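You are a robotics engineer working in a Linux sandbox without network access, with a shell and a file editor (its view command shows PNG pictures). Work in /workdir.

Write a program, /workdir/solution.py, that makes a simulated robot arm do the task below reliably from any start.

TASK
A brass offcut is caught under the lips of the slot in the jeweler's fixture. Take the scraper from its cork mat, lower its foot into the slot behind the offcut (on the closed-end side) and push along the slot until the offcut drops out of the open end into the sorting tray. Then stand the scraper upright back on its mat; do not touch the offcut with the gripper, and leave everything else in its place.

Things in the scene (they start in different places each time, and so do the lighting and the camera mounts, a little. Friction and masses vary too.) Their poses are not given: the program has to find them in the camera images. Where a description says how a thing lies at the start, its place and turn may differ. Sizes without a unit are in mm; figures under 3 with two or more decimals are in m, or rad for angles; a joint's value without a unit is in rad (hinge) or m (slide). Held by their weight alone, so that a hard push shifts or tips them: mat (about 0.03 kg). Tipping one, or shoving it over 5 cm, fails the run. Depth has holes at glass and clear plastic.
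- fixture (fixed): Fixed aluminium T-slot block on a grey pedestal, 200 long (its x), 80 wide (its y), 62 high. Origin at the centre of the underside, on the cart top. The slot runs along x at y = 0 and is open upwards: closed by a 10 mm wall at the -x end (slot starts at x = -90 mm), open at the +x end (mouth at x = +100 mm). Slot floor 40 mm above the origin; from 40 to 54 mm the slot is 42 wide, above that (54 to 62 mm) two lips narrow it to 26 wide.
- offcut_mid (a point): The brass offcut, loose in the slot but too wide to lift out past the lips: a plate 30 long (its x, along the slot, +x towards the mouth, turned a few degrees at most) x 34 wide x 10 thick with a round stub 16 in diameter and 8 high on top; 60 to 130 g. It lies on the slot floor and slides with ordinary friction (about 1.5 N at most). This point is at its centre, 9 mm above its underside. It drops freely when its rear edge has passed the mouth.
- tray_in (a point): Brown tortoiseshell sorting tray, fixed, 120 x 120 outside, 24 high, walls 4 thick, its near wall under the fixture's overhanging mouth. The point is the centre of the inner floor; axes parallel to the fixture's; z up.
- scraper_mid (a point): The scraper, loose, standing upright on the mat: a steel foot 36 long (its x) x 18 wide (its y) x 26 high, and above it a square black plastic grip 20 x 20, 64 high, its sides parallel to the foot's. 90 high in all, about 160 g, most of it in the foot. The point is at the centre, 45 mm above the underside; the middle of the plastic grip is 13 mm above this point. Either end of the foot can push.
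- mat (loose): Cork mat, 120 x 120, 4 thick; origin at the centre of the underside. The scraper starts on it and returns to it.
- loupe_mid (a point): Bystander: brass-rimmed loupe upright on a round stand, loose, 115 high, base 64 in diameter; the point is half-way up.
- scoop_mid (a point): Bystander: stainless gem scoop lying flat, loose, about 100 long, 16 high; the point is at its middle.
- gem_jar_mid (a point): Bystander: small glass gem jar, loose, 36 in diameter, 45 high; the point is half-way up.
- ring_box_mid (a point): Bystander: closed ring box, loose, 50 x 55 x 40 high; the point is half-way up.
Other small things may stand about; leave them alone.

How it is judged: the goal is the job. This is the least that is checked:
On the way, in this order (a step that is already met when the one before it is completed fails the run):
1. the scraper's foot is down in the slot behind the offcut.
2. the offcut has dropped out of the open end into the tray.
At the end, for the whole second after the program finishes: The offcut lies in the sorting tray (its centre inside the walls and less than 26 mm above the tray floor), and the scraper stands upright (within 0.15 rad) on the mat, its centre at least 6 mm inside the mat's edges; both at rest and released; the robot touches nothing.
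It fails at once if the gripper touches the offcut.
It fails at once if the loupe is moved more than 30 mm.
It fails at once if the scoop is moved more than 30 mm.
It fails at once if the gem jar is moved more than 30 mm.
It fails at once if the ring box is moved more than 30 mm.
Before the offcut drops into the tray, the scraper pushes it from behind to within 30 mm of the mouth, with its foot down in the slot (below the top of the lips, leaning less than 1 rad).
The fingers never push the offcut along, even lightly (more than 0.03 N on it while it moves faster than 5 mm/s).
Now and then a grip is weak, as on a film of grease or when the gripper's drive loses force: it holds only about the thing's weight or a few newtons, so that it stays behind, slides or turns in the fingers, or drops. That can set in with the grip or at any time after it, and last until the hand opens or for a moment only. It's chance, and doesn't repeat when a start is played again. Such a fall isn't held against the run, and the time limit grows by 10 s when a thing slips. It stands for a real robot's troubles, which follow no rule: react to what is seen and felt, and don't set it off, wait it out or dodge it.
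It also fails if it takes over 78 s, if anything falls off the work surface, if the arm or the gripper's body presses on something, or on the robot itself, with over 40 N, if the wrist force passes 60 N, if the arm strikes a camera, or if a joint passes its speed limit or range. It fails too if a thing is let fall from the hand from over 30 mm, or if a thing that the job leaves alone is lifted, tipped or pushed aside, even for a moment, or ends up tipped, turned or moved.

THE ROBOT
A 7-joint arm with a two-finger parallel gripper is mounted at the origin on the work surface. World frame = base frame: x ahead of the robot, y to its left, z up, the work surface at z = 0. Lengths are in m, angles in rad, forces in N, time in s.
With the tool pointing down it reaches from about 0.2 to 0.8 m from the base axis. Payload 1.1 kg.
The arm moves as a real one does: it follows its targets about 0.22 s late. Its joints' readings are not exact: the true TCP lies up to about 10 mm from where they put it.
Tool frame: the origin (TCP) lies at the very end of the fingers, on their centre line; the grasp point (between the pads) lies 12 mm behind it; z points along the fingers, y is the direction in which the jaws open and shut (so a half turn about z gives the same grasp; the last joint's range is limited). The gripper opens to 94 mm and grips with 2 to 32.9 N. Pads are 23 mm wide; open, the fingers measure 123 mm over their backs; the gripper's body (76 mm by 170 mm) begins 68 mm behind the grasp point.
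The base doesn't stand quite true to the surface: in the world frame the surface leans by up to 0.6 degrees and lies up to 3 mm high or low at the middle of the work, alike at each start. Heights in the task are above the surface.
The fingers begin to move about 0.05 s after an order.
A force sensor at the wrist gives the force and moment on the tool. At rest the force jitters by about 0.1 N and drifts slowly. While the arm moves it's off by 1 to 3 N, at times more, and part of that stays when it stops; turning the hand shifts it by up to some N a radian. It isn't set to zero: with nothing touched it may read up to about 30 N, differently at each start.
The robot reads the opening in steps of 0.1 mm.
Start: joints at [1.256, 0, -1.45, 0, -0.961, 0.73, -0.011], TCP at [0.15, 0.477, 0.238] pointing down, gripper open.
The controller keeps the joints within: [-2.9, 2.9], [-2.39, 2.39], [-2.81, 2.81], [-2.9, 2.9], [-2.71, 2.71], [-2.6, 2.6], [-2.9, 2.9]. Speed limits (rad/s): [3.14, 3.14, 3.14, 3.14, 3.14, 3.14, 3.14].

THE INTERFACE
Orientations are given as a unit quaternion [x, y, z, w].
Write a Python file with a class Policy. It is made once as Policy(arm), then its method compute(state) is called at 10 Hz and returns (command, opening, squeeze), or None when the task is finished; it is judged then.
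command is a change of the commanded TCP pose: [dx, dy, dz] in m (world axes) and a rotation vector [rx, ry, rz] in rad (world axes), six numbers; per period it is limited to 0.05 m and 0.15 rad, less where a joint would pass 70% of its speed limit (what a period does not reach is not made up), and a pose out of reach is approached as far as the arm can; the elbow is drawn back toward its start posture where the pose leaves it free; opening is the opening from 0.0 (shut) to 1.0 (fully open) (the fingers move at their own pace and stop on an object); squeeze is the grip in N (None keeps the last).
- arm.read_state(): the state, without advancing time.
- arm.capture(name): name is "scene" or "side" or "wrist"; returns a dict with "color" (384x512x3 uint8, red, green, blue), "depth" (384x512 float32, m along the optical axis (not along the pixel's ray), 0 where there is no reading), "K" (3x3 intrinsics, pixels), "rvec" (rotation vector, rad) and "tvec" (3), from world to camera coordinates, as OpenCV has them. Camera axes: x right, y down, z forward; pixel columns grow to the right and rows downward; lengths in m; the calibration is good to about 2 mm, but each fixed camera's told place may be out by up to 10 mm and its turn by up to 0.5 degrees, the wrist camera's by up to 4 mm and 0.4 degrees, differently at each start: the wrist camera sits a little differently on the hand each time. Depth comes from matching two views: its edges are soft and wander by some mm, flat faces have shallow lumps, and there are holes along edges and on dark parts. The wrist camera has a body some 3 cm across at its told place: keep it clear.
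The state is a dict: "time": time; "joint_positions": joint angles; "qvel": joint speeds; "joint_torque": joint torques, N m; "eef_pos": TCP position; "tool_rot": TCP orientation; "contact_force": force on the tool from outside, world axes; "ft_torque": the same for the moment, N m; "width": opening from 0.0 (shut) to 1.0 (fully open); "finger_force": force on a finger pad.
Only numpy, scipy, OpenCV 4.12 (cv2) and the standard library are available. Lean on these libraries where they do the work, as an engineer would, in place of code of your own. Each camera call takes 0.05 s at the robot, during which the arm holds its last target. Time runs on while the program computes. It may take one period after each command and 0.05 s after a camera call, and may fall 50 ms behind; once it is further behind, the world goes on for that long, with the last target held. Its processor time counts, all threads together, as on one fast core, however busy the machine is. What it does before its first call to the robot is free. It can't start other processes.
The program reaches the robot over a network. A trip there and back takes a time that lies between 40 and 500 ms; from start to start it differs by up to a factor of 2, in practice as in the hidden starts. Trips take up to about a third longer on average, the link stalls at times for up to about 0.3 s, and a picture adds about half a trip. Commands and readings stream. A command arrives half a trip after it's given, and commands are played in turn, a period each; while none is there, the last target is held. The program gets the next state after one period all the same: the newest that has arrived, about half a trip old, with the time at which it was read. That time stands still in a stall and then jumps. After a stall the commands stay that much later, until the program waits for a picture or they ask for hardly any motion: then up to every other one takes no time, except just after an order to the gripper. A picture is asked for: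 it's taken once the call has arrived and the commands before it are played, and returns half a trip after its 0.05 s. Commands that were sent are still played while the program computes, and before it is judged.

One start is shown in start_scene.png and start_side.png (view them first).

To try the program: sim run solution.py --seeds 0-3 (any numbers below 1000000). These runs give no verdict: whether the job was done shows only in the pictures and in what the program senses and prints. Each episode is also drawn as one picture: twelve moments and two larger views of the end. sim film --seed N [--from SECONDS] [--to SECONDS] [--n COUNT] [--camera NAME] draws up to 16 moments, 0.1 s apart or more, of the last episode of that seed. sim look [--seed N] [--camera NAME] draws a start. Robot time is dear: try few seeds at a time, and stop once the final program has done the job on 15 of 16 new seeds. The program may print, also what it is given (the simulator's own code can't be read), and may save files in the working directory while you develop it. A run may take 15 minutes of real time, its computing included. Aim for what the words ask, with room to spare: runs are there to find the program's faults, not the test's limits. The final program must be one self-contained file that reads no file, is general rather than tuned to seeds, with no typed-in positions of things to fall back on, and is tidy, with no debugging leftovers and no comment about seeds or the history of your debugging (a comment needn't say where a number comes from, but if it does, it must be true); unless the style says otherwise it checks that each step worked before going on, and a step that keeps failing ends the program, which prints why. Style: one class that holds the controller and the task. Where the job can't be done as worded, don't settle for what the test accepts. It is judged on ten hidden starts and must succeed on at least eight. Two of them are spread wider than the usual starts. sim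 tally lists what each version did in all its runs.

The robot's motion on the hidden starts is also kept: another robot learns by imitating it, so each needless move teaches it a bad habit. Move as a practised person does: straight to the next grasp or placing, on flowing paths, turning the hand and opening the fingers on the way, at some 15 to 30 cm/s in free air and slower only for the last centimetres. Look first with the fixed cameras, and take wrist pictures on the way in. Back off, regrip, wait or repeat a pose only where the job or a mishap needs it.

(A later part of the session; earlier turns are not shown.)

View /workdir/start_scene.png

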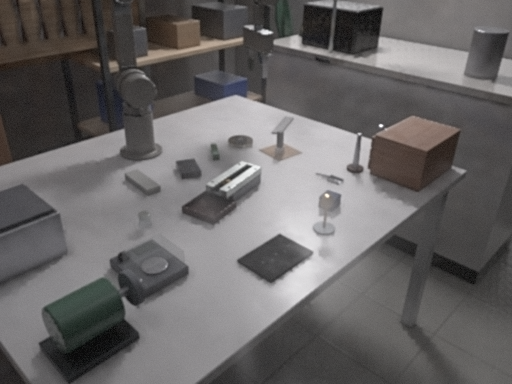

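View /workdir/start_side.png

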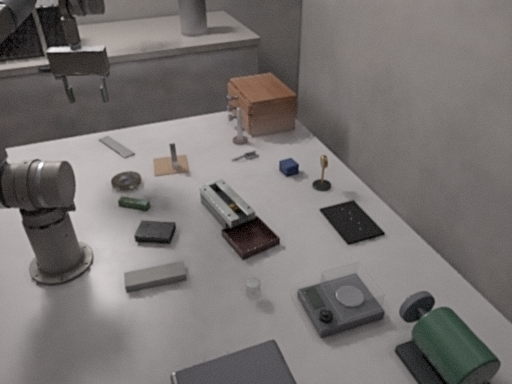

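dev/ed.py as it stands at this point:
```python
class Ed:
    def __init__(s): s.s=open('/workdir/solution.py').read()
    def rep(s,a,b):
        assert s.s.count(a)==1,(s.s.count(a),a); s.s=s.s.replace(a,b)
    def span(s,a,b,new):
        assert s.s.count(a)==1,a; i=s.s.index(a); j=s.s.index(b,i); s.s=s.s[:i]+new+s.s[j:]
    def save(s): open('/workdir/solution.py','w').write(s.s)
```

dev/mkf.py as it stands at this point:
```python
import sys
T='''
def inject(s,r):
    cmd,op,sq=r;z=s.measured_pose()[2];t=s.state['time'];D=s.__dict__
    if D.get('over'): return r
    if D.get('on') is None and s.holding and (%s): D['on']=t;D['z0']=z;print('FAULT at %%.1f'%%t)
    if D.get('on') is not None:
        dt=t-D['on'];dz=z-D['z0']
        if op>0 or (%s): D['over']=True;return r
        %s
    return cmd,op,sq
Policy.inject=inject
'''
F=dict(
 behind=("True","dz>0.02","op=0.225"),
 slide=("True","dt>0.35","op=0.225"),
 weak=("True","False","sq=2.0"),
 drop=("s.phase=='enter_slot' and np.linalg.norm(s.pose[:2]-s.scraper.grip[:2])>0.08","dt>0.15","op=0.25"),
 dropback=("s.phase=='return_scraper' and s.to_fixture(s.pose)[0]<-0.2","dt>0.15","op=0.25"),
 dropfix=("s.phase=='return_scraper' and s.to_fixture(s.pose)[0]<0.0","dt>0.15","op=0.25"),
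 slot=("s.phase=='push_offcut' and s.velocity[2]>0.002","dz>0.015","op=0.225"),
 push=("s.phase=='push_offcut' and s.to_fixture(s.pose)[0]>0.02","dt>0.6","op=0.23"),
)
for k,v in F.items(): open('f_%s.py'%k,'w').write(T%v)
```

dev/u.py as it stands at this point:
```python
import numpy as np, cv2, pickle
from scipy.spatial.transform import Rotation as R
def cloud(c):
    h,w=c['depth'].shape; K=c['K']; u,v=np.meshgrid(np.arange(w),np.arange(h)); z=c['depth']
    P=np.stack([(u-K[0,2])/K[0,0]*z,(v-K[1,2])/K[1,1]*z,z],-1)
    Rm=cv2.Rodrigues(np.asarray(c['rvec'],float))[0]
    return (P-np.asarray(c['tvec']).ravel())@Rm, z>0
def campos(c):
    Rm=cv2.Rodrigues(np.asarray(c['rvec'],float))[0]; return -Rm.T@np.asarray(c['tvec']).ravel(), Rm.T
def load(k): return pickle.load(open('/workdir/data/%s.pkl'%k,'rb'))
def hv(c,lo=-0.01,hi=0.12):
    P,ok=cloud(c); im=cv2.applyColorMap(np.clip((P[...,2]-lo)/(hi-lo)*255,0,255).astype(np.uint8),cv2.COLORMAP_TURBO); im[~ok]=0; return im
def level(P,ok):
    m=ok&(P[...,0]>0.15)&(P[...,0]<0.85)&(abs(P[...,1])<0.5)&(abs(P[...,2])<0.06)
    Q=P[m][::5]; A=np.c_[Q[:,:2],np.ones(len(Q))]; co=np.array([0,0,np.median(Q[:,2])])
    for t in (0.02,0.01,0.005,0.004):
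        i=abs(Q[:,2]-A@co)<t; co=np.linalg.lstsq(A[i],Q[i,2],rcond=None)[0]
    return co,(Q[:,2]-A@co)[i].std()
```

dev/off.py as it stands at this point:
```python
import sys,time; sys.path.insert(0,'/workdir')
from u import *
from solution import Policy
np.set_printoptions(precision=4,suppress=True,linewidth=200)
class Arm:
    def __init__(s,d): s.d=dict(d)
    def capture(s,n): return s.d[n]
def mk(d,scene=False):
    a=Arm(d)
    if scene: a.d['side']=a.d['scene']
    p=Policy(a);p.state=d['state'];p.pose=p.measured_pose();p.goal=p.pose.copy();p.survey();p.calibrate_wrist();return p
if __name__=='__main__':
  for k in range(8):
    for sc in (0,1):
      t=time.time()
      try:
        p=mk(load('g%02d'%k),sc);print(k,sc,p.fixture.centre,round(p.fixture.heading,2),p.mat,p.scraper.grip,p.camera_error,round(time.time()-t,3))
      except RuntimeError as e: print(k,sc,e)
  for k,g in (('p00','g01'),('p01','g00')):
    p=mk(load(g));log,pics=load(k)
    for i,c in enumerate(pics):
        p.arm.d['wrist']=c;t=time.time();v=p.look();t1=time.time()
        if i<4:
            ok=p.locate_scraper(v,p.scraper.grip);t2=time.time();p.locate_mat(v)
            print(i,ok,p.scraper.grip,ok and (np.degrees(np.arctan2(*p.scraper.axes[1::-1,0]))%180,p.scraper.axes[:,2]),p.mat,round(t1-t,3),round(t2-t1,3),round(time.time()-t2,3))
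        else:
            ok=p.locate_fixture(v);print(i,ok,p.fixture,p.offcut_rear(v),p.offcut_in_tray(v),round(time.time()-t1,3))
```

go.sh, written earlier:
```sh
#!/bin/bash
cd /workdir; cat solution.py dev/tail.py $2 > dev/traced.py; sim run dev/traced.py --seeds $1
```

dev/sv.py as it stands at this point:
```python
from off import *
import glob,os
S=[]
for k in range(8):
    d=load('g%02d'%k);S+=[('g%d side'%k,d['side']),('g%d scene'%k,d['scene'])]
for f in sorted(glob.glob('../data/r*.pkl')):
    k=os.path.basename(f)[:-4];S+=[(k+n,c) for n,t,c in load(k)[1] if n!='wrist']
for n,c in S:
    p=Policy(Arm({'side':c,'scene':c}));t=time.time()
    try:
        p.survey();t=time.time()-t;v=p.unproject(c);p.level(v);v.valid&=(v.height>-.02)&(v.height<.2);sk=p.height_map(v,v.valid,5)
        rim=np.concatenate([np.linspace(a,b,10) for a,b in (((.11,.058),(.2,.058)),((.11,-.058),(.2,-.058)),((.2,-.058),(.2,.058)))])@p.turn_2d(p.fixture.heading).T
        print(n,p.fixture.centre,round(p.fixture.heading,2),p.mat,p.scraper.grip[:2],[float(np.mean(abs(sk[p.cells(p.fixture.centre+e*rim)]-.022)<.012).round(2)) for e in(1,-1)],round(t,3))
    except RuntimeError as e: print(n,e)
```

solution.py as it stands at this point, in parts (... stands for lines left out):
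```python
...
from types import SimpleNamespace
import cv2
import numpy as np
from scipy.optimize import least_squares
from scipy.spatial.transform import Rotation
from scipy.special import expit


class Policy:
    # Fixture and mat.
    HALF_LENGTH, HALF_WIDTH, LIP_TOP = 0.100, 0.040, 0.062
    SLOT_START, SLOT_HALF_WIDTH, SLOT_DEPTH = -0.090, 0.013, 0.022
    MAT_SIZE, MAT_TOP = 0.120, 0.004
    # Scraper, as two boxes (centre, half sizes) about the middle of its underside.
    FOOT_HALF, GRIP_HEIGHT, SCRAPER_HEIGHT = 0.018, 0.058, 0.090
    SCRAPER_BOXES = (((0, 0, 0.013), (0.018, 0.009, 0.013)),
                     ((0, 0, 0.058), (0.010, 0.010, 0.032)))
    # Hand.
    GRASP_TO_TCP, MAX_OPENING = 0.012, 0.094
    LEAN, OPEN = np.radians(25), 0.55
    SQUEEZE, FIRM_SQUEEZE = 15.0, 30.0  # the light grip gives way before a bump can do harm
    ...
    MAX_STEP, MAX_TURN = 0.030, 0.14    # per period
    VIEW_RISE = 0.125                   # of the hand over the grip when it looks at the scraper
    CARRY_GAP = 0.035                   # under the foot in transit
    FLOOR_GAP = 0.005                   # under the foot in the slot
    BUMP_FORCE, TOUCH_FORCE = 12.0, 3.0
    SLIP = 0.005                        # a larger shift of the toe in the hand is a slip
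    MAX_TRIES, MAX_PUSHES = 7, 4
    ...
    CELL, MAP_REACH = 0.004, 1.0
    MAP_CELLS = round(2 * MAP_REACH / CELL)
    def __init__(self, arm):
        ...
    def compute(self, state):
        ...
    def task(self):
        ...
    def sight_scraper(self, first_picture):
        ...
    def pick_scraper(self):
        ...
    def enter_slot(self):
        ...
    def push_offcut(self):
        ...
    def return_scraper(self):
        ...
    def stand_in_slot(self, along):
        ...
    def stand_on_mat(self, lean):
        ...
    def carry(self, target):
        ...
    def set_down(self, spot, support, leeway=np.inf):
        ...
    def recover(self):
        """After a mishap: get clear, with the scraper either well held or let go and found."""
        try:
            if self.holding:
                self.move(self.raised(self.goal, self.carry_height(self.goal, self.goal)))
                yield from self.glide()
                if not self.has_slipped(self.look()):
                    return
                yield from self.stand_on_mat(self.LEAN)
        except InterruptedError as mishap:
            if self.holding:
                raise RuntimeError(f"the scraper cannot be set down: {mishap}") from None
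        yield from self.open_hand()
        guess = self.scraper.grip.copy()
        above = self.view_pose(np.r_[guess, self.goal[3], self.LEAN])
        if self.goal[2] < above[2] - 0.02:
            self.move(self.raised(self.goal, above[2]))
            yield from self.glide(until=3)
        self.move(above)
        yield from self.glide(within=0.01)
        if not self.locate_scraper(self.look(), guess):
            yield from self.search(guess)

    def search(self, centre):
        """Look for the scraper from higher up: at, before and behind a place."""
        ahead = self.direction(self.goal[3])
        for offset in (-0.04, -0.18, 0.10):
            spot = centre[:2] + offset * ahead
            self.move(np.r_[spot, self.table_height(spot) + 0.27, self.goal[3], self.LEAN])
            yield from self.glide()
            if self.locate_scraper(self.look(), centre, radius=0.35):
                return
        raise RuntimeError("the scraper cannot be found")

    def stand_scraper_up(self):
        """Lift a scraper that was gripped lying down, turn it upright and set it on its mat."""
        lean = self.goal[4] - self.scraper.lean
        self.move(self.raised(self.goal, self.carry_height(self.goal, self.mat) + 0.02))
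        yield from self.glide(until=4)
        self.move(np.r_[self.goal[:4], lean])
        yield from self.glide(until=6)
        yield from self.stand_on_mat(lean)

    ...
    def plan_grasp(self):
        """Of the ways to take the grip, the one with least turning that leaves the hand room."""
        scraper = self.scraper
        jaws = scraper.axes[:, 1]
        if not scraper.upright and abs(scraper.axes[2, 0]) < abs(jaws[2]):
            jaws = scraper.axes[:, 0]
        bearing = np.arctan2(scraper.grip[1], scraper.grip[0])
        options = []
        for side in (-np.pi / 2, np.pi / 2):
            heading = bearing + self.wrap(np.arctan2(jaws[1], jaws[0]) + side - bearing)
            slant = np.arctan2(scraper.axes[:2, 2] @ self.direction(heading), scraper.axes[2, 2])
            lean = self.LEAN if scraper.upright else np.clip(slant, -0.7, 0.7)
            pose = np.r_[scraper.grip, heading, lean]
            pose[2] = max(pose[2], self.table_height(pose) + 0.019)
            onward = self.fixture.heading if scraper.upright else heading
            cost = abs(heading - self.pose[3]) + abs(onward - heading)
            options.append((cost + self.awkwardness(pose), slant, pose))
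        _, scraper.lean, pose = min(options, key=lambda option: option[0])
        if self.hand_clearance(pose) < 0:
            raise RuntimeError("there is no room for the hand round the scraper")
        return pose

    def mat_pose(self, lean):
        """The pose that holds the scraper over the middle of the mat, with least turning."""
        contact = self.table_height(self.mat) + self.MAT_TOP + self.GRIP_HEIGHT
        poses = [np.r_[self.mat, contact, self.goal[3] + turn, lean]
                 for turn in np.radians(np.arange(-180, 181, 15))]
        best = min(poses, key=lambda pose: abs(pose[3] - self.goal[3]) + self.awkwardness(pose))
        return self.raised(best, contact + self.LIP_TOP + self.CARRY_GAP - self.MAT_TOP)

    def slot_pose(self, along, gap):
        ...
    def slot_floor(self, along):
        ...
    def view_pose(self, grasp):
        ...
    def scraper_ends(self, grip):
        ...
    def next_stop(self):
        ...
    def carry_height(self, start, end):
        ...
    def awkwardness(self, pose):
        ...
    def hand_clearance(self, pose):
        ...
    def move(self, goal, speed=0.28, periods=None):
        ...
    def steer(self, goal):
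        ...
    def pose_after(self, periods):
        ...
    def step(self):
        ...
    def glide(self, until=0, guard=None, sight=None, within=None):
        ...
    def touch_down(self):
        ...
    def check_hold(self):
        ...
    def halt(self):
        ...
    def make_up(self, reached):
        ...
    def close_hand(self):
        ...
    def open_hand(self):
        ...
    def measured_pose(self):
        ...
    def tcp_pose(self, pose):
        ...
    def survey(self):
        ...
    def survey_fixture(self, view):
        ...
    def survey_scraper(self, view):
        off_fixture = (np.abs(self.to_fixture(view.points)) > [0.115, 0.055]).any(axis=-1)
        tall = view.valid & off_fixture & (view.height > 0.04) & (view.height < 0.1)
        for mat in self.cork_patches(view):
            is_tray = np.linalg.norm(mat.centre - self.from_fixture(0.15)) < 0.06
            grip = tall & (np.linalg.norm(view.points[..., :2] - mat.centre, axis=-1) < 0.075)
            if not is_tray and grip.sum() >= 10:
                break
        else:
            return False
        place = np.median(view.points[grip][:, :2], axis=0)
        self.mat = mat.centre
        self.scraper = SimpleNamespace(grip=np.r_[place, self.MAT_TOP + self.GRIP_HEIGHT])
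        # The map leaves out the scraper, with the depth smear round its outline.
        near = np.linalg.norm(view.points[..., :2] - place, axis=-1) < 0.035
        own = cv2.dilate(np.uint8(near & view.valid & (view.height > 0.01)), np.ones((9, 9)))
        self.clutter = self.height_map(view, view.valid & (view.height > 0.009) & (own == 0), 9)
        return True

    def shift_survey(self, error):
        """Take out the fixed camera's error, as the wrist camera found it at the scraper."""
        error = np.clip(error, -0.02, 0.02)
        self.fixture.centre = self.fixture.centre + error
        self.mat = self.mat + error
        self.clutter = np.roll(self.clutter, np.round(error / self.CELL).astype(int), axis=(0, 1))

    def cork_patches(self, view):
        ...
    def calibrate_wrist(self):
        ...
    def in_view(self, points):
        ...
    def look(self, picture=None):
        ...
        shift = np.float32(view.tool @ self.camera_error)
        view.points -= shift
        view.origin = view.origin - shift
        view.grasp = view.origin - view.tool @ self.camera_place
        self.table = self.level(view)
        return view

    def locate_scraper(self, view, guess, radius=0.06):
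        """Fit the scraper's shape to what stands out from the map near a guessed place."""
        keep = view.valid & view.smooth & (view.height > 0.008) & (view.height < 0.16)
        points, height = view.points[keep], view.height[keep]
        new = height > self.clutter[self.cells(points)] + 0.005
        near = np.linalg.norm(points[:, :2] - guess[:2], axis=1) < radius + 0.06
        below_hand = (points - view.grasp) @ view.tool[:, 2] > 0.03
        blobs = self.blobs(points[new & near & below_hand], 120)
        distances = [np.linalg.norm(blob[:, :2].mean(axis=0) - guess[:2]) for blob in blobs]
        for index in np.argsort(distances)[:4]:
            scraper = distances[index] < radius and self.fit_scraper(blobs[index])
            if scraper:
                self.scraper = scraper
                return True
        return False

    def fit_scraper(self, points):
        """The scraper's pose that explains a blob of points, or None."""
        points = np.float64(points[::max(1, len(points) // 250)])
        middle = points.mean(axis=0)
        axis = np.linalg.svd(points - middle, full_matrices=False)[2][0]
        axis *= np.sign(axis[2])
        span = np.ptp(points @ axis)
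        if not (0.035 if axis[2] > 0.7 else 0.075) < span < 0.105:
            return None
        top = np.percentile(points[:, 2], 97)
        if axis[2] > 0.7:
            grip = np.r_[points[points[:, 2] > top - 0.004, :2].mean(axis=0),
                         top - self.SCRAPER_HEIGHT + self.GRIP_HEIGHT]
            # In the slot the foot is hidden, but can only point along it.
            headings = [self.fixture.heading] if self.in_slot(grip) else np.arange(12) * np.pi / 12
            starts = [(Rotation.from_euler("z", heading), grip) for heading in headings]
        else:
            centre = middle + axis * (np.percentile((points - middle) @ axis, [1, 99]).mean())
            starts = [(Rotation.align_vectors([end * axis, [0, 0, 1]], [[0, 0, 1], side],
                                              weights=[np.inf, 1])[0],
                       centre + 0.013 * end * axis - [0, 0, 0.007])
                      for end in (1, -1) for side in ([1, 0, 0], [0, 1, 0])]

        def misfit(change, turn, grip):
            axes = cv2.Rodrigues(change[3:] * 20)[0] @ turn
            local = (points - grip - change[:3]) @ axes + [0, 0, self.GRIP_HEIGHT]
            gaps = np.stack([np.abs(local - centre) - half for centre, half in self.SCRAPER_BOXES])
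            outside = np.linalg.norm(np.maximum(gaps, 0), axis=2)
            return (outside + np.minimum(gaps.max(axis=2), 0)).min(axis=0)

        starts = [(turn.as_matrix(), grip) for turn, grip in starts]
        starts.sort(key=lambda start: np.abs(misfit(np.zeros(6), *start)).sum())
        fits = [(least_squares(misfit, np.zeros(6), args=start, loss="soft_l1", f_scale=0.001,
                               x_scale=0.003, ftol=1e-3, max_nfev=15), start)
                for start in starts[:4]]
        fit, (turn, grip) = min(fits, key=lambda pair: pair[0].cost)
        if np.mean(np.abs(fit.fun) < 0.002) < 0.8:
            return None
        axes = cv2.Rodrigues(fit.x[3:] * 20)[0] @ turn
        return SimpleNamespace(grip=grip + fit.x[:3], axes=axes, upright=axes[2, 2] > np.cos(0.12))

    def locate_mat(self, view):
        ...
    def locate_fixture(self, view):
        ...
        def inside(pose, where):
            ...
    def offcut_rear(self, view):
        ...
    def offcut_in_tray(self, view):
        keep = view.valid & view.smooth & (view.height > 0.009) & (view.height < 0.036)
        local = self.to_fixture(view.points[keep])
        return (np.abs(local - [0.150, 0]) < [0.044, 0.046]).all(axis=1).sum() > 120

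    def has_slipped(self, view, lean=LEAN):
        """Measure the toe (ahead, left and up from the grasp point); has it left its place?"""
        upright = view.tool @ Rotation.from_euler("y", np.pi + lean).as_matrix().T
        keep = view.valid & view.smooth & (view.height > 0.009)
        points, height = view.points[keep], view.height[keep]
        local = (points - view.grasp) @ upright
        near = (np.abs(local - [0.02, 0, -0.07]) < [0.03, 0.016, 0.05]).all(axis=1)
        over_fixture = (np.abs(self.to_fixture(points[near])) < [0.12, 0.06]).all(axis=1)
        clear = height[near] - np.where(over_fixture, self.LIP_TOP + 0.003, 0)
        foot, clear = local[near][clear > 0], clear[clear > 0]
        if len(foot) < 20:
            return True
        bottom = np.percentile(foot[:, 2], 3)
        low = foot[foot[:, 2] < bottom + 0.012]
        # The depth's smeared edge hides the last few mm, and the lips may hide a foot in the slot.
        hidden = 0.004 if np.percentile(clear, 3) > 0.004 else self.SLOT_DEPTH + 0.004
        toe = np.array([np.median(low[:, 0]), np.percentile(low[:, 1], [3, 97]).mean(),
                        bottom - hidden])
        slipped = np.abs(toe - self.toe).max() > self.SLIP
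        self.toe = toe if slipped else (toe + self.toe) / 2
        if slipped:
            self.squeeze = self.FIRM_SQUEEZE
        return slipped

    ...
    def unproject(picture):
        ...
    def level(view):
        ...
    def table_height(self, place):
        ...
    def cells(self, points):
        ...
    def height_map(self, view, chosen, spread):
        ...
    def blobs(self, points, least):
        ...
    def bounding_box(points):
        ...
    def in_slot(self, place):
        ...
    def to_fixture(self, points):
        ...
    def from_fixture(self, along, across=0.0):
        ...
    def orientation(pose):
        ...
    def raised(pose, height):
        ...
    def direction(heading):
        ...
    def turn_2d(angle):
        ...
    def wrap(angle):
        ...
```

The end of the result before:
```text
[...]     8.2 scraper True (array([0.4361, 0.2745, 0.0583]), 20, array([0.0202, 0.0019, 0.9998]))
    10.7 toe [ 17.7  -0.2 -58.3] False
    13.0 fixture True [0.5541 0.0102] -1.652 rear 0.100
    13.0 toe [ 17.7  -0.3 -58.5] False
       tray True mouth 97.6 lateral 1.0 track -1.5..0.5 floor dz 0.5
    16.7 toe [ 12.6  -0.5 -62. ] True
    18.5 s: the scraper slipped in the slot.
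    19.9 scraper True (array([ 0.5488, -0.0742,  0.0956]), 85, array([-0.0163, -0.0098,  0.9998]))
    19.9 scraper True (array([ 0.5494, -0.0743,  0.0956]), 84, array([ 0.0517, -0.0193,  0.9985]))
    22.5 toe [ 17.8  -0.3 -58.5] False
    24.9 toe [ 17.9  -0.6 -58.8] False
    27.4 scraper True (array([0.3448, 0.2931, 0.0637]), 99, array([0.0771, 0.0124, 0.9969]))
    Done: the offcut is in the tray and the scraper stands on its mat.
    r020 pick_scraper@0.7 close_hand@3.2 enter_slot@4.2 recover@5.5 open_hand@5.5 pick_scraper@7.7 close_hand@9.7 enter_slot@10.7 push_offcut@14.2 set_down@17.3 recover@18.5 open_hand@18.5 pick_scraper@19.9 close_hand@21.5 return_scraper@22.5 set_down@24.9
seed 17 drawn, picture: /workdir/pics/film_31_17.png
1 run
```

```bash
cd /workdir/dev; python3 - <<'E'
from ed import Ed
e=Ed()
e.rep("upright=axes[2, 2] > np.cos(0.12))","upright=axes[2, 2] > np.cos(0.25))")
e.save()
s=open('mkf.py').read()
s=s.replace(" slot=(",""" fast=("s.phase=='enter_slot' and np.linalg.norm(s.measured_pose()[:2]-s.scraper.grip[:2])>0.05","dt>0.15","op=0.25"),
 fastback=("s.phase=='return_scraper' and s.to_fixture(s.measured_pose())[0]<-0.06","dt>0.15","op=0.25"),
 slot=(""")
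open('mkf.py','w').write(s)
E
python3 mkf.py; for x in "18-19 fast" "20-22 fastback"; do set -- $x; echo "== $2"; ./go.sh $1 dev/f_$2.py | grep -v -e toe -e 'tray T'; done
```

```text
== fast
seed 18: ran (13.24 s)
  peaks (forces smoothed over 0.04 s; joint_speed as a share of its limit): {'wrist_N': 2.58, 'joint_speed': 0.24}
  printed:
    1.6 scraper True (array([0.4011, 0.1947, 0.0631]), 113, array([ 0.0025, -0.0012,  1.    ]))
    3.0 scraper True (array([0.4017, 0.1998, 0.0631]), 111, array([ 0.0057, -0.0122,  0.9999]))
    FAULT at 6.4
    6.9 s: the scraper left the fingers.
    7.8 scraper False False
    8.7 scraper False False
    9.8 scraper False False
    11.8 scraper False False
    Giving up: the scraper cannot be found.
    r021 pick_scraper@1.6 close_hand@4.7 enter_slot@5.6 recover@6.9 open_hand@6.9 search@7.8
seed 19: ran (38.16 s)
  peaks (forces smoothed over 0.04 s; joint_speed as a share of its limit): {'wrist_N': 15.49, 'joint_speed': 0.57}
  printed:
    1.0 scraper True (array([0.3814, 0.3794, 0.0597]), 35, array([ 0.0134, -0.0067,  0.9999]))
    1.8 scraper True (array([0.3792, 0.3808, 0.0601]), 32, array([0.0177, 0.0105, 0.9998]))
    FAULT at 5.7
    6.2 s: the scraper left the fingers.
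    8.4 scraper False False
    9.3 scraper False False
    10.6 scraper False False
    12.6 scraper True (array([0.5451, 0.2325, 0.0135]), 70, array([ 0.9997,  0.0114, -0.021 ]))
    13.2 scraper True (array([0.5451, 0.2323, 0.0137]), 52, array([ 0.9997,  0.0204, -0.0147]))
    20.2 s: the scraper was lying down and now stands on its mat.
    22.7 scraper True (array([0.3737, 0.3536, 0.0608]), 1, array([0.0145, 0.0117, 0.9998]))
    22.7 scraper True (array([0.3736, 0.3512, 0.0607]), 2, array([ 0.015 , -0.0349,  0.9993]))
    27.7 fixture True [0.5046 0.0527] -1.839 rear -0.009
    36.4 scraper True (array([0.3615, 0.3729, 0.0606]), 105, array([-0.0193, -0.0022,  0.9998]))
    Done: the offcut is in the tray and the scraper stands on its mat.
    r022 pick_scraper@1.0 close_hand@3.5 enter_slot@4.5 recover@6.2 open_hand@6.2 search@8.4 pick_scraper@12.6 close_hand@15.0 stand_scraper_up@15.5 set_down@18.4 recover@20.2 open_hand@20.2 pick_scraper@22.7 close_hand@24.5 enter_slot@25.4 push_offcut@28.9 return_scraper@31.4 set_down@33.9
seed 18 drawn, picture: /workdir/pics/film_33_18.png
seed 19 drawn, picture: /workdir/pics/film_33_19.png
2 run
== fastback
seed 20: ran (30.5 s)
  peaks (forces smoothed over 0.04 s; joint_speed as a share of its limit): {'wrist_N': 5.18, 'joint_speed': 0.47}
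  printed:
    2.1 scraper True (array([0.5887, 0.2145, 0.0579]), 46, array([ 0.0268, -0.0091,  0.9996]))
    2.9 scraper True (array([0.5889, 0.2153, 0.0582]), 47, array([ 0.0367, -0.0055,  0.9993]))
    8.1 fixture True [ 0.4454 -0.1139] -1.557 rear -0.014
    FAULT at 13.2
    13.7 s: the scraper left the fingers.
    14.7 scraper True (array([0.5603, 0.089 , 0.015 ]), 151, array([ 0.5527,  0.8333, -0.0035]))
    15.8 scraper True (array([0.5595, 0.0901, 0.0136]), 88, array([ 0.5718,  0.8203, -0.0053]))
    22.2 s: the scraper was lying down and now stands on its mat.
    23.7 scraper True (array([0.567 , 0.2148, 0.059 ]), 70, array([ 0.0126, -0.0066,  0.9999]))
    23.7 scraper True (array([0.5708, 0.2136, 0.059 ]), 71, array([ 0.034 , -0.0182,  0.9993]))
    28.9 scraper True (array([0.5707, 0.2152, 0.0589]), 70, array([ 0.0366, -0.0097,  0.9993]))
    Done: the offcut is in the tray and the scraper stands on its mat.
    r024 pick_scraper@2.1 close_hand@4.4 enter_slot@5.4 push_offcut@9.2 return_scraper@11.7 recover@13.7 open_hand@13.7 pick_scraper@14.7 close_hand@17.8 stand_scraper_up@18.2 set_down@20.6 recover@22.2 open_hand@22.2 pick_scraper@23.7 close_hand@25.3 return_scraper@26.2 set_down@26.5
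seed 21: ran (31.71 s)
  peaks (forces smoothed over 0.04 s; joint_speed as a share of its limit): {'wrist_N': 6.49, 'joint_speed': 0.45}
  printed:
    2.2 scraper True (array([0.5808, 0.2422, 0.0584]), 64, array([0.0117, 0.0072, 0.9999]))
    2.9 scraper True (array([0.5817, 0.2425, 0.0586]), 63, array([ 0.0204, -0.0003,  0.9998]))
    8.6 fixture True [ 0.5869 -0.0884] -1.814 rear 0.100
    FAULT at 13.9
    14.4 s: the scraper left the fingers.
    15.5 scraper True (array([0.5921, 0.1435, 0.0137]), 17, array([ 0.3194,  0.9476, -0.005 ]))
    16.5 scraper True (array([0.5932, 0.141 , 0.0126]), 1, array([ 0.2734,  0.9618, -0.0105]))
    22.9 s: the scraper was lying down and now stands on its mat.
    24.6 scraper True (array([0.5843, 0.2158, 0.0579]), 76, array([0.0037, 0.0019, 1.    ]))
    24.6 scraper True (array([0.5833, 0.2162, 0.058 ]), 76, array([ 0.0241, -0.0032,  0.9997]))
    30.0 scraper True (array([0.5832, 0.2209, 0.0581]), 76, array([ 0.0306, -0.0068,  0.9995]))
    Done: the offcut is in the tray and the scraper stands on its mat.
    r025 pick_scraper@2.2 close_hand@4.5 enter_slot@5.3 push_offcut@9.9 return_scraper@12.4 recover@14.4 open_hand@14.4 pick_scraper@15.5 close_hand@18.6 stand_scraper_up@19.0 set_down@21.2 recover@22.9 open_hand@22.9 pick_scraper@24.6 close_hand@26.3 return_scraper@27.2 set_down@27.5
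seed 22: ran (23.17 s)
  peaks (forces smoothed over 0.04 s; joint_speed as a share of its limit): {'wrist_N': 4.48, 'joint_speed': 0.24}
  printed:
    1.6 scraper True (array([0.4318, 0.2138, 0.0586]), 138, array([ 0.0168, -0.004 ,  0.9998]))
    2.7 scraper True (array([0.43  , 0.2171, 0.059 ]), 137, array([0.023 , 0.0039, 0.9997]))
    6.4 fixture True [ 0.4802 -0.0097] -1.474 rear -0.023
    11.4 s: the scraper slipped in the slot.
    12.3 scraper True (array([ 0.4841, -0.0563,  0.0934]), 95, array([ 0.0366, -0.019 ,  0.9991]))
    12.3 scraper True (array([ 0.4821, -0.0565,  0.0936]), 96, array([-0.0125, -0.0188,  0.9997]))
    FAULT at 16.0
    16.7 s: the scraper left the fingers.
    17.7 scraper False False
    18.5 scraper False False
    19.7 scraper False False
    21.6 scraper False False
    Giving up: the scraper cannot be found.
    r023 pick_scraper@1.6 close_hand@4.1 enter_slot@5.0 push_offcut@7.7 set_down@10.6 recover@11.4 open_hand@11.4 pick_scraper@12.3 close_hand@13.9 return_scraper@14.9 set_down@16.4 recover@16.7 open_hand@16.7 search@17.7
seed 20 drawn, picture: /workdir/pics/film_36_20.png
seed 21 drawn, picture: /workdir/pics/film_36_21.png
seed 22 drawn, picture: /workdir/pics/film_36_22.png
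3 run
```

```bash
cd /workdir/dev; python3 - <<'E'
from u import *
rows=[]
for k in('r021','r023','r022'):
    P=[c for n,t,c in load(k)[1] if n=='wrist' and (k!='r022' or t<13)][-4:]
    rows.append(np.hstack([c['color'][...,::-1] for c in P]))
cv2.imwrite('../pics/a.png',np.vstack(rows))
E
```

View /workdir/pics/a.png

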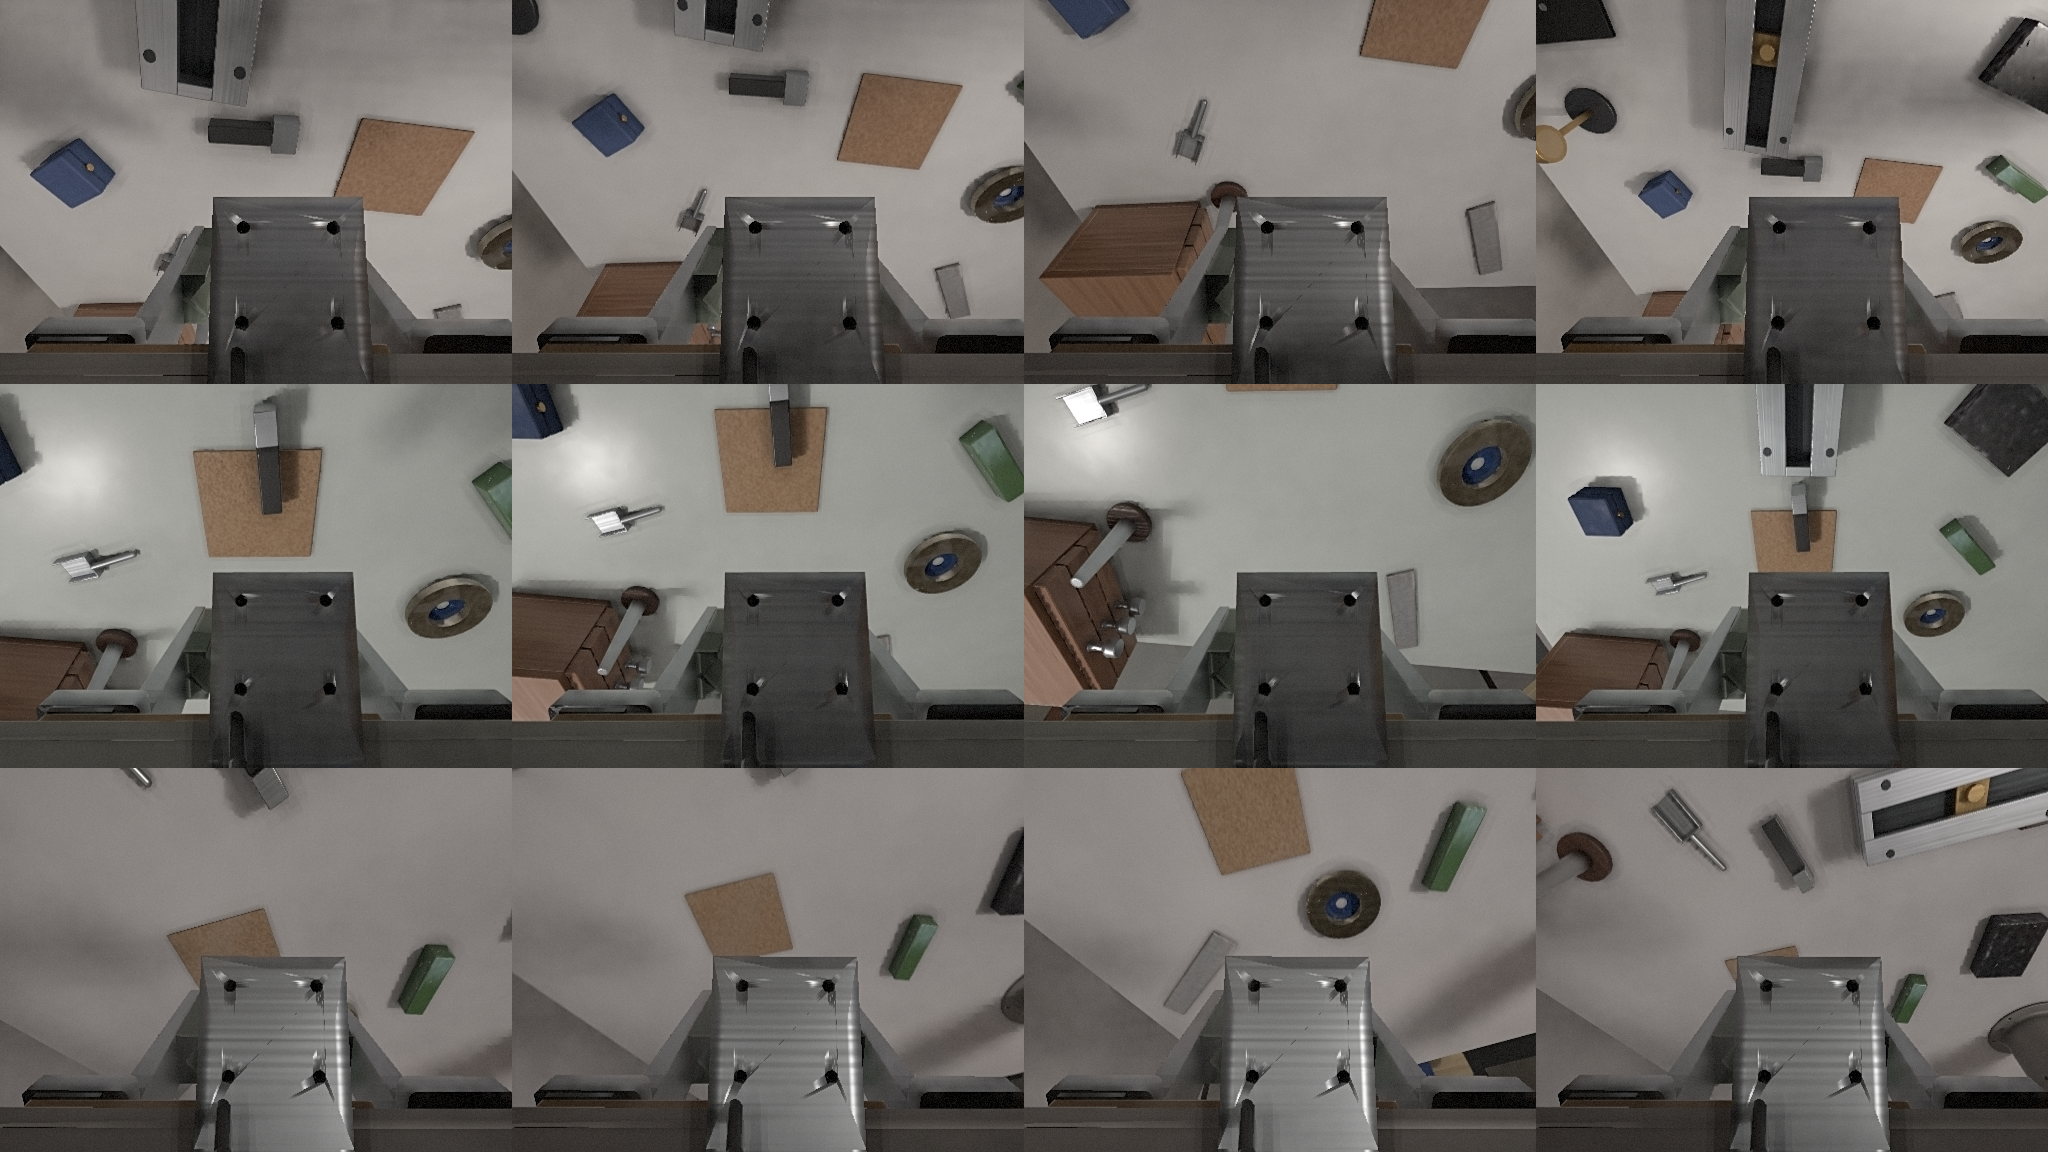

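```bash
cd /workdir/dev; cat > rp.py <<'E'
from off import *
def setup(k):
    log,pics=load(k);W=[(t,c) for n,t,c in pics if n=='wrist']
    p=mk({'side':pics[0][2],'wrist':W[0][1],'state':log[0][0]});r=p.scraper.grip[:2].copy()
    for t,c in W[:3]:
        if p.locate_scraper(p.look(c),p.scraper.grip): break
    p.shift_survey(p.scraper.grip[:2]-r)
    return p,W
E
python3 - <<'E'
from rp import *
rows=[]
for k in('r021','r023'):
    p,W=setup(k);row=[]
    for t,c in (W[-4],W[-1]):
        v=p.look(c);keep=v.valid&v.smooth&(v.height>.008)&(v.height<.16);new=v.height>p.clutter[p.cells(v.points)]+.005
        im=c['color'][...,::-1].copy();im[keep&new]=(0,255,0);im[keep&~new]=(0,0,255);row.append(im)
    row.append(cv2.resize(cv2.applyColorMap(np.uint8(np.clip(p.clutter[300:460,200:400]*2000,0,255)),cv2.COLORMAP_TURBO),(512,384)))
    rows.append(np.hstack(row))
cv2.imwrite('../pics/a.png',np.vstack(rows))
E
```

View /workdir/pics/a.png

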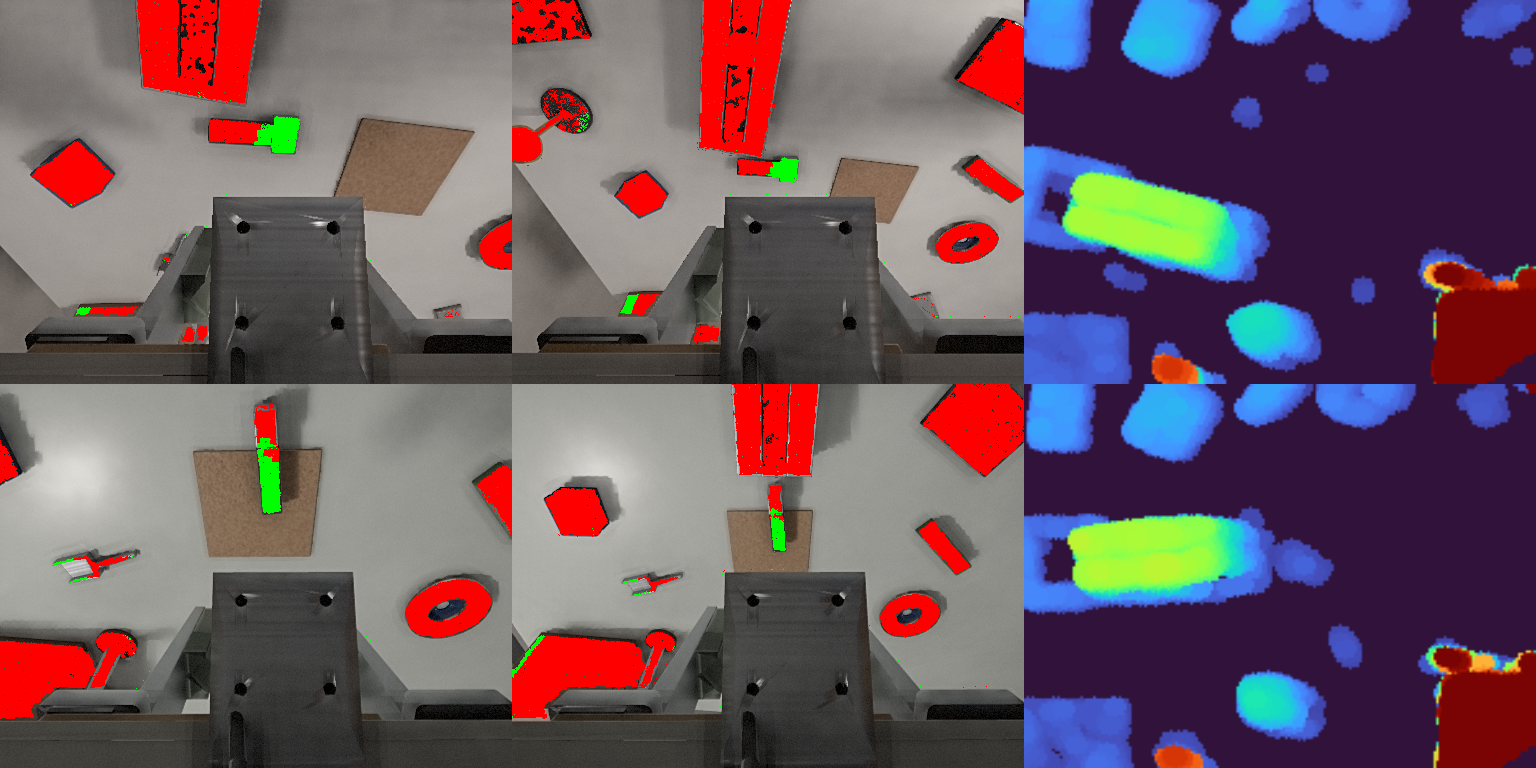

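```bash
cd /workdir/dev; python3 - <<'E'
from ed import Ed
e=Ed()
e.span('''    def locate_scraper''','''    def fit_scraper''','''    def locate_scraper(self, view, guess, radius=0.06):
        """Fit the scraper's shape to the things near a guessed place that are not on the map."""
        keep = view.valid & view.smooth & (view.height > 0.008) & (view.height < 0.16)
        points, height = view.points[keep], view.height[keep]
        near = ((np.linalg.norm(points[:, :2] - guess[:2], axis=1) < radius + 0.06)
                & ((points - view.grasp) @ view.tool[:, 2] > 0.03))
        points, height = points[near], height[near]
        blobs = self.blobs(points[height > self.fixture_skyline(points, 0.007)], 120)
        distances = [np.linalg.norm(blob[:, :2].mean(axis=0) - guess[:2]) for blob in blobs]
        for index in np.argsort(distances):
            blob = blobs[index]
            new = blob[:, 2] - self.table_height(blob) > self.clutter[self.cells(blob)] + 0.005
            scraper = distances[index] < radius and new.mean() > 0.25 and self.fit_scraper(blob)
            if scraper:
                self.scraper = scraper
                others = np.abs((points - scraper.grip) @ scraper.axes)[:, :2].max(axis=1) > 0.022
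                scraper.neighbours = points[others]
                return True
        return False

    def fixture_skyline(self, points, margin):
        """The height to which the fixture and its tray reach at these points, with a margin."""
        local = self.to_fixture(points)
        block = (np.abs(local) < np.add([self.HALF_LENGTH, self.HALF_WIDTH], margin)).all(axis=-1)
        tray = (np.abs(local - [self.TRAY_MIDDLE, 0]) < self.TRAY_HALF + margin).all(axis=-1)
        return np.select([block, tray], [self.LIP_TOP + 0.005, self.TRAY_TOP + 0.005], 0)

''')
e.rep("    MAT_SIZE, MAT_TOP","    TRAY_MIDDLE, TRAY_HALF, TRAY_TOP = 0.150, 0.060, 0.024\n    MAT_SIZE, MAT_TOP")
e.rep("    # Fixture and mat.","    # Fixture, tray and mat; places along the slot are counted from the fixture's middle.")
e.rep("self.from_fixture(0.15)) < 0.06","self.from_fixture(self.TRAY_MIDDLE)) < 0.06")
e.rep("[0.150, 0]","[self.TRAY_MIDDLE, 0]")
e.span('''        # The map leaves out the scraper''','''    def shift_survey''','''        # The map leaves out the scraper, and the depth smear round it and round the fixture.
        near = np.linalg.norm(view.points[..., :2] - place, axis=-1) < 0.035
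        raised = view.valid & (view.height > 0.009)
        fixed = view.height < self.fixture_skyline(view.points, 0.005)
        smear = cv2.dilate(np.uint8(raised & (near | fixed)), np.ones((9, 9))) > 0
        self.clutter = self.height_map(view, raised & (fixed | ~smear), 9)
        return True

''')
e.rep('''        if not self.locate_scraper(self.look(), guess):
            yield from self.search(guess)''','''        if not self.spot_lost_scraper(guess):
            yield from self.search(guess)''')
e.rep("            if self.locate_scraper(self.look(), centre, radius=0.35):","            if self.spot_lost_scraper(centre):")
e.rep('''from higher up: at, before and behind a place''','''from higher up, beyond and behind a place''')
e.rep("(-0.04, -0.18, 0.10)","(0.10, -0.06, -0.20)")
e.rep('''    def stand_scraper_up''','''    def spot_lost_scraper(self, guess):
        """It may lie against the fixture, so place that exactly before telling them apart."""
        view = self.look()
        self.locate_fixture(view)
        return self.locate_scraper(view, guess, radius=0.35)

    def stand_scraper_up''')
e.span('''        for side in (-np.pi / 2''','''    def mat_pose''','''        for side in (-np.pi / 2, np.pi / 2):
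            heading = bearing + self.wrap(np.arctan2(jaws[1], jaws[0]) + side - bearing)
            slant = np.arctan2(scraper.axes[:2, 2] @ self.direction(heading), scraper.axes[2, 2])
            # The more the hand leans with a fallen scraper, the less it must to stand it up.
            for lean in [self.LEAN] if scraper.upright else np.clip([0.7, 0.45], 0, abs(slant)) * np.sign(slant):
                pose = np.r_[scraper.grip, heading, lean]
                pose[2] = max(pose[2], self.table_height(pose) + 0.019)
                onward = self.fixture.heading if scraper.upright else heading
                cost = abs(heading - self.pose[3]) + abs(onward - heading) - abs(lean)
                options.append((cost + self.awkwardness(pose), slant, pose))
        _, scraper.lean, pose = min(options, key=lambda option: option[0])
        offsets = scraper.neighbours - pose[:3]
        beside = (np.abs(offsets[:, :2] @ self.turn_2d(pose[3])) < [0.025, 0.042]).all(axis=1)
        if self.hand_clearance(pose) < 0 or np.sum(beside & (offsets[:, 2] > -0.017)) > 50:
            raise RuntimeError("there is no room for the hand round the scraper")
        return pose

''')
e.rep("""            for lean in [self.LEAN] if scraper.upright else np.clip([0.7, 0.45], 0, abs(slant)) * np.sign(slant):
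""","""            leans = [np.clip(slant, -most, most) for most in (0.7, 0.45)]
            for lean in [self.LEAN] if scraper.upright else leans:
""")
e.rep('''        over_fixture = (np.abs(self.to_fixture(points[near])) < [0.12, 0.06]).all(axis=1)
        clear = height[near] - np.where(over_fixture, self.LIP_TOP + 0.003, 0)
''','''        clear = height[near] - self.fixture_skyline(points[near], 0.02)
''')
e.rep("else self.SLOT_DEPTH + 0.004","else self.SLOT_DEPTH + 0.006")
e.save()
E
cat > reg.py <<'E'
from rp import *
import glob,os,sys
for k in sys.argv[1:] or [os.path.basename(f)[:-4] for f in sorted(glob.glob('../data/r*.pkl'))]:
    p,W=setup(k);out=[];f0=p.fixture
    for t,c in W[1:]:
        p.arm.d['wrist']=c;t0=time.time();v=p.look()
        try:
            ok=p.spot_lost_scraper(v.grasp)
        except Exception as ex: print(k,t,repr(ex));continue
        if ok:
            p.pose=np.r_[v.grasp,np.arctan2(-v.tool[0,1],v.tool[1,1]),.4]
            try: g=p.plan_grasp();r='%.1f/%.1f'%(g[3],g[4])
            except RuntimeError: r='NOROOM'
            out.append('%.1f:%s(%.0f,%.0f,%.0f)%s'%(t,'U' if p.scraper.upright else 'L',*p.scraper.grip*1e3,r))
    print(k,*out)
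E
OMP_NUM_THREADS=1 python3 reg.py
```

```text
r000 1.2:U(422,317,60)-0.6/0.4 2.7:U(421,322,62)-0.6/0.4 5.0:U(425,316,20)-0.6/0.4
r001
r002 2.0:U(530,237,60)-0.0/0.4 2.6:U(529,239,61)-0.0/0.4
r003 1.3:U(422,318,60)-0.6/0.4 2.5:U(421,322,62)-0.6/0.4 14.6:U(394,342,62)-1.6/0.4
r004 1.8:U(459,209,60)-1.7/0.4 4.0:U(457,216,60)-1.7/0.4 6.4:U(449,208,18)-0.1/0.4 15.7:U(466,239,59)-1.8/0.4
r005 1.3:U(349,395,61)1.1/0.4 15.3:U(370,386,62)-1.3/0.4
r006 2.0:U(530,238,60)-0.0/0.4 2.5:U(530,239,61)-0.0/0.4 4.9:U(535,232,19)0.0/0.4 15.5:U(560,276,60)-1.5/0.4
r007 2.1:U(547,209,53)0.9/0.4 2.8:U(547,209,54)0.9/0.4 11.5:L(644,-114,54)-0.2/-0.7 16.3:U(516,203,55)-1.9/0.4
r008 1.8:U(458,209,60)-1.7/0.4 3.7:U(457,216,60)-1.7/0.4 15.4:U(467,240,59)-1.8/0.4
r009 0.9:U(395,367,64)-0.8/0.4 2.6:U(394,369,64)-0.8/0.4 5.0:U(399,368,23)0.7/0.4 17.7:U(363,394,64)-1.4/0.4
r010 1.5:U(434,271,59)1.2/0.4 2.2:U(435,271,59)1.2/0.4 16.6:U(462,260,59)-1.7/0.4
r011 1.7:U(421,198,62)-0.5/0.4 2.5:U(419,201,61)-0.5/0.4 6.7:U(417,200,61)-0.5/0.4 6.7:U(417,200,61)-0.5/0.4 13.6:U(539,80,95)-1.4/0.4 13.6:U(538,79,95)-1.4/0.4 16.1:L(634,275,-4)0.2/-0.7 18.8:U(541,78,95)-1.4/0.4 18.8:U(537,77,95)-1.4/0.4 21.2:L(634,277,-3)0.1/-0.7 23.8:U(542,77,95)-1.3/0.4 23.8:U(539,76,95)-1.4/0.4 26.1:L(635,275,-4)0.2/-0.7 35.4:U(426,219,61)-1.4/0.4
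r012 1.7:U(460,246,61)0.4/0.4 2.3:U(459,247,61)0.4/0.4 7.5:U(463,247,61)0.4/0.4 7.5:U(463,247,61)0.4/0.4 11.6:U(462,249,61)0.4/0.4 11.6:U(463,248,61)0.4/0.4 14.1:U(466,251,19)0.4/0.4 24.2:U(452,259,61)-1.4/0.4
r013 1.7:U(464,279,56)-0.4/0.4 2.5:U(465,280,57)-0.3/0.4 5.0:U(485,271,16)-1.9/0.4 13.6:L(659,274,-7)0.4/-0.7 16.3:U(492,308,57)-1.5/0.4
r014 1.7:U(488,308,59)0.1/0.4 2.2:U(489,309,59)0.1/0.4 9.3:L(572,263,13)0.5/0.7 10.4:L(572,261,14)0.5/0.7 19.2:U(466,325,59)0.5/0.4 19.2:U(468,323,59)0.5/0.4 33.1:U(468,321,59)-1.6/0.4
r015 1.6:U(459,262,62)0.8/0.4 2.3:U(460,263,62)0.8/0.4 4.8:U(477,282,19)0.8/0.4 12.7:U(572,-82,95)-1.8/0.4 13.1:U(570,-81,95)-1.8/0.4 36.6:U(483,284,62)-1.8/0.4 38.0:U(484,286,62)-1.8/0.4 40.3:U(482,275,66)-1.8/0.4 43.1:U(487,286,62)-1.6/0.4
r016 1.6:U(516,342,61)-1.6/0.4 3.4:U(513,345,60)-1.5/0.4 5.8:U(508,338,17)-1.6/0.4 7.1:L(801,355,-3)NOROOM 12.2:U(637,66,94)-1.7/0.4 12.7:U(637,66,94)-1.7/0.4 19.4:U(489,347,61)-1.5/0.4
r017 1.5:U(501,375,59)1.2/0.4 2.3:U(502,376,60)1.2/0.4 6.2:U(502,375,60)1.2/0.4 6.2:U(499,376,60)1.2/0.4 17.9:U(620,-107,95)-1.4/0.4 18.2:U(621,-107,95)-1.4/0.4 25.8:U(524,353,60)-1.3/0.4
numpy/_core/fromnumeric.py:3860: RuntimeWarning: Mean of empty slice.
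  return _methods._mean(a, axis=axis, dtype=dtype,
numpy/_core/_methods.py:144: RuntimeWarning: invalid value encountered in scalar divide
  ret = ret.dtype.type(ret / rcount)
Traceback (most recent call last):
  File "/workdir/dev/reg.py", line 4, in <module>
    p,W=setup(k);out=[];f0=p.fixture
        ~~~~~^^^
  File "/workdir/dev/rp.py", line 4, in setup
    p=mk({'side':pics[0][2],'wrist':W[0][1],'state':log[0][0]});r=p.scraper.grip[:2].copy()
  File "/workdir/dev/off.py", line 11, in mk
    p=Policy(a);p.state=d['state'];p.pose=p.measured_pose();p.goal=p.pose.copy();p.survey();p.calibrate_wrist();return p
                                                                                 ~~~~~~~~^^
  File "/workdir/solution.py", line 511, in survey
    view = self.unproject(self.arm.capture(camera))
                          ~~~~~~~~~~~~~~~~^^^^^^^^
  File "/workdir/dev/off.py", line 7, in capture
    def capture(s,n): return s.d[n]
                             ~~~^^^
KeyError: 'scene'
```

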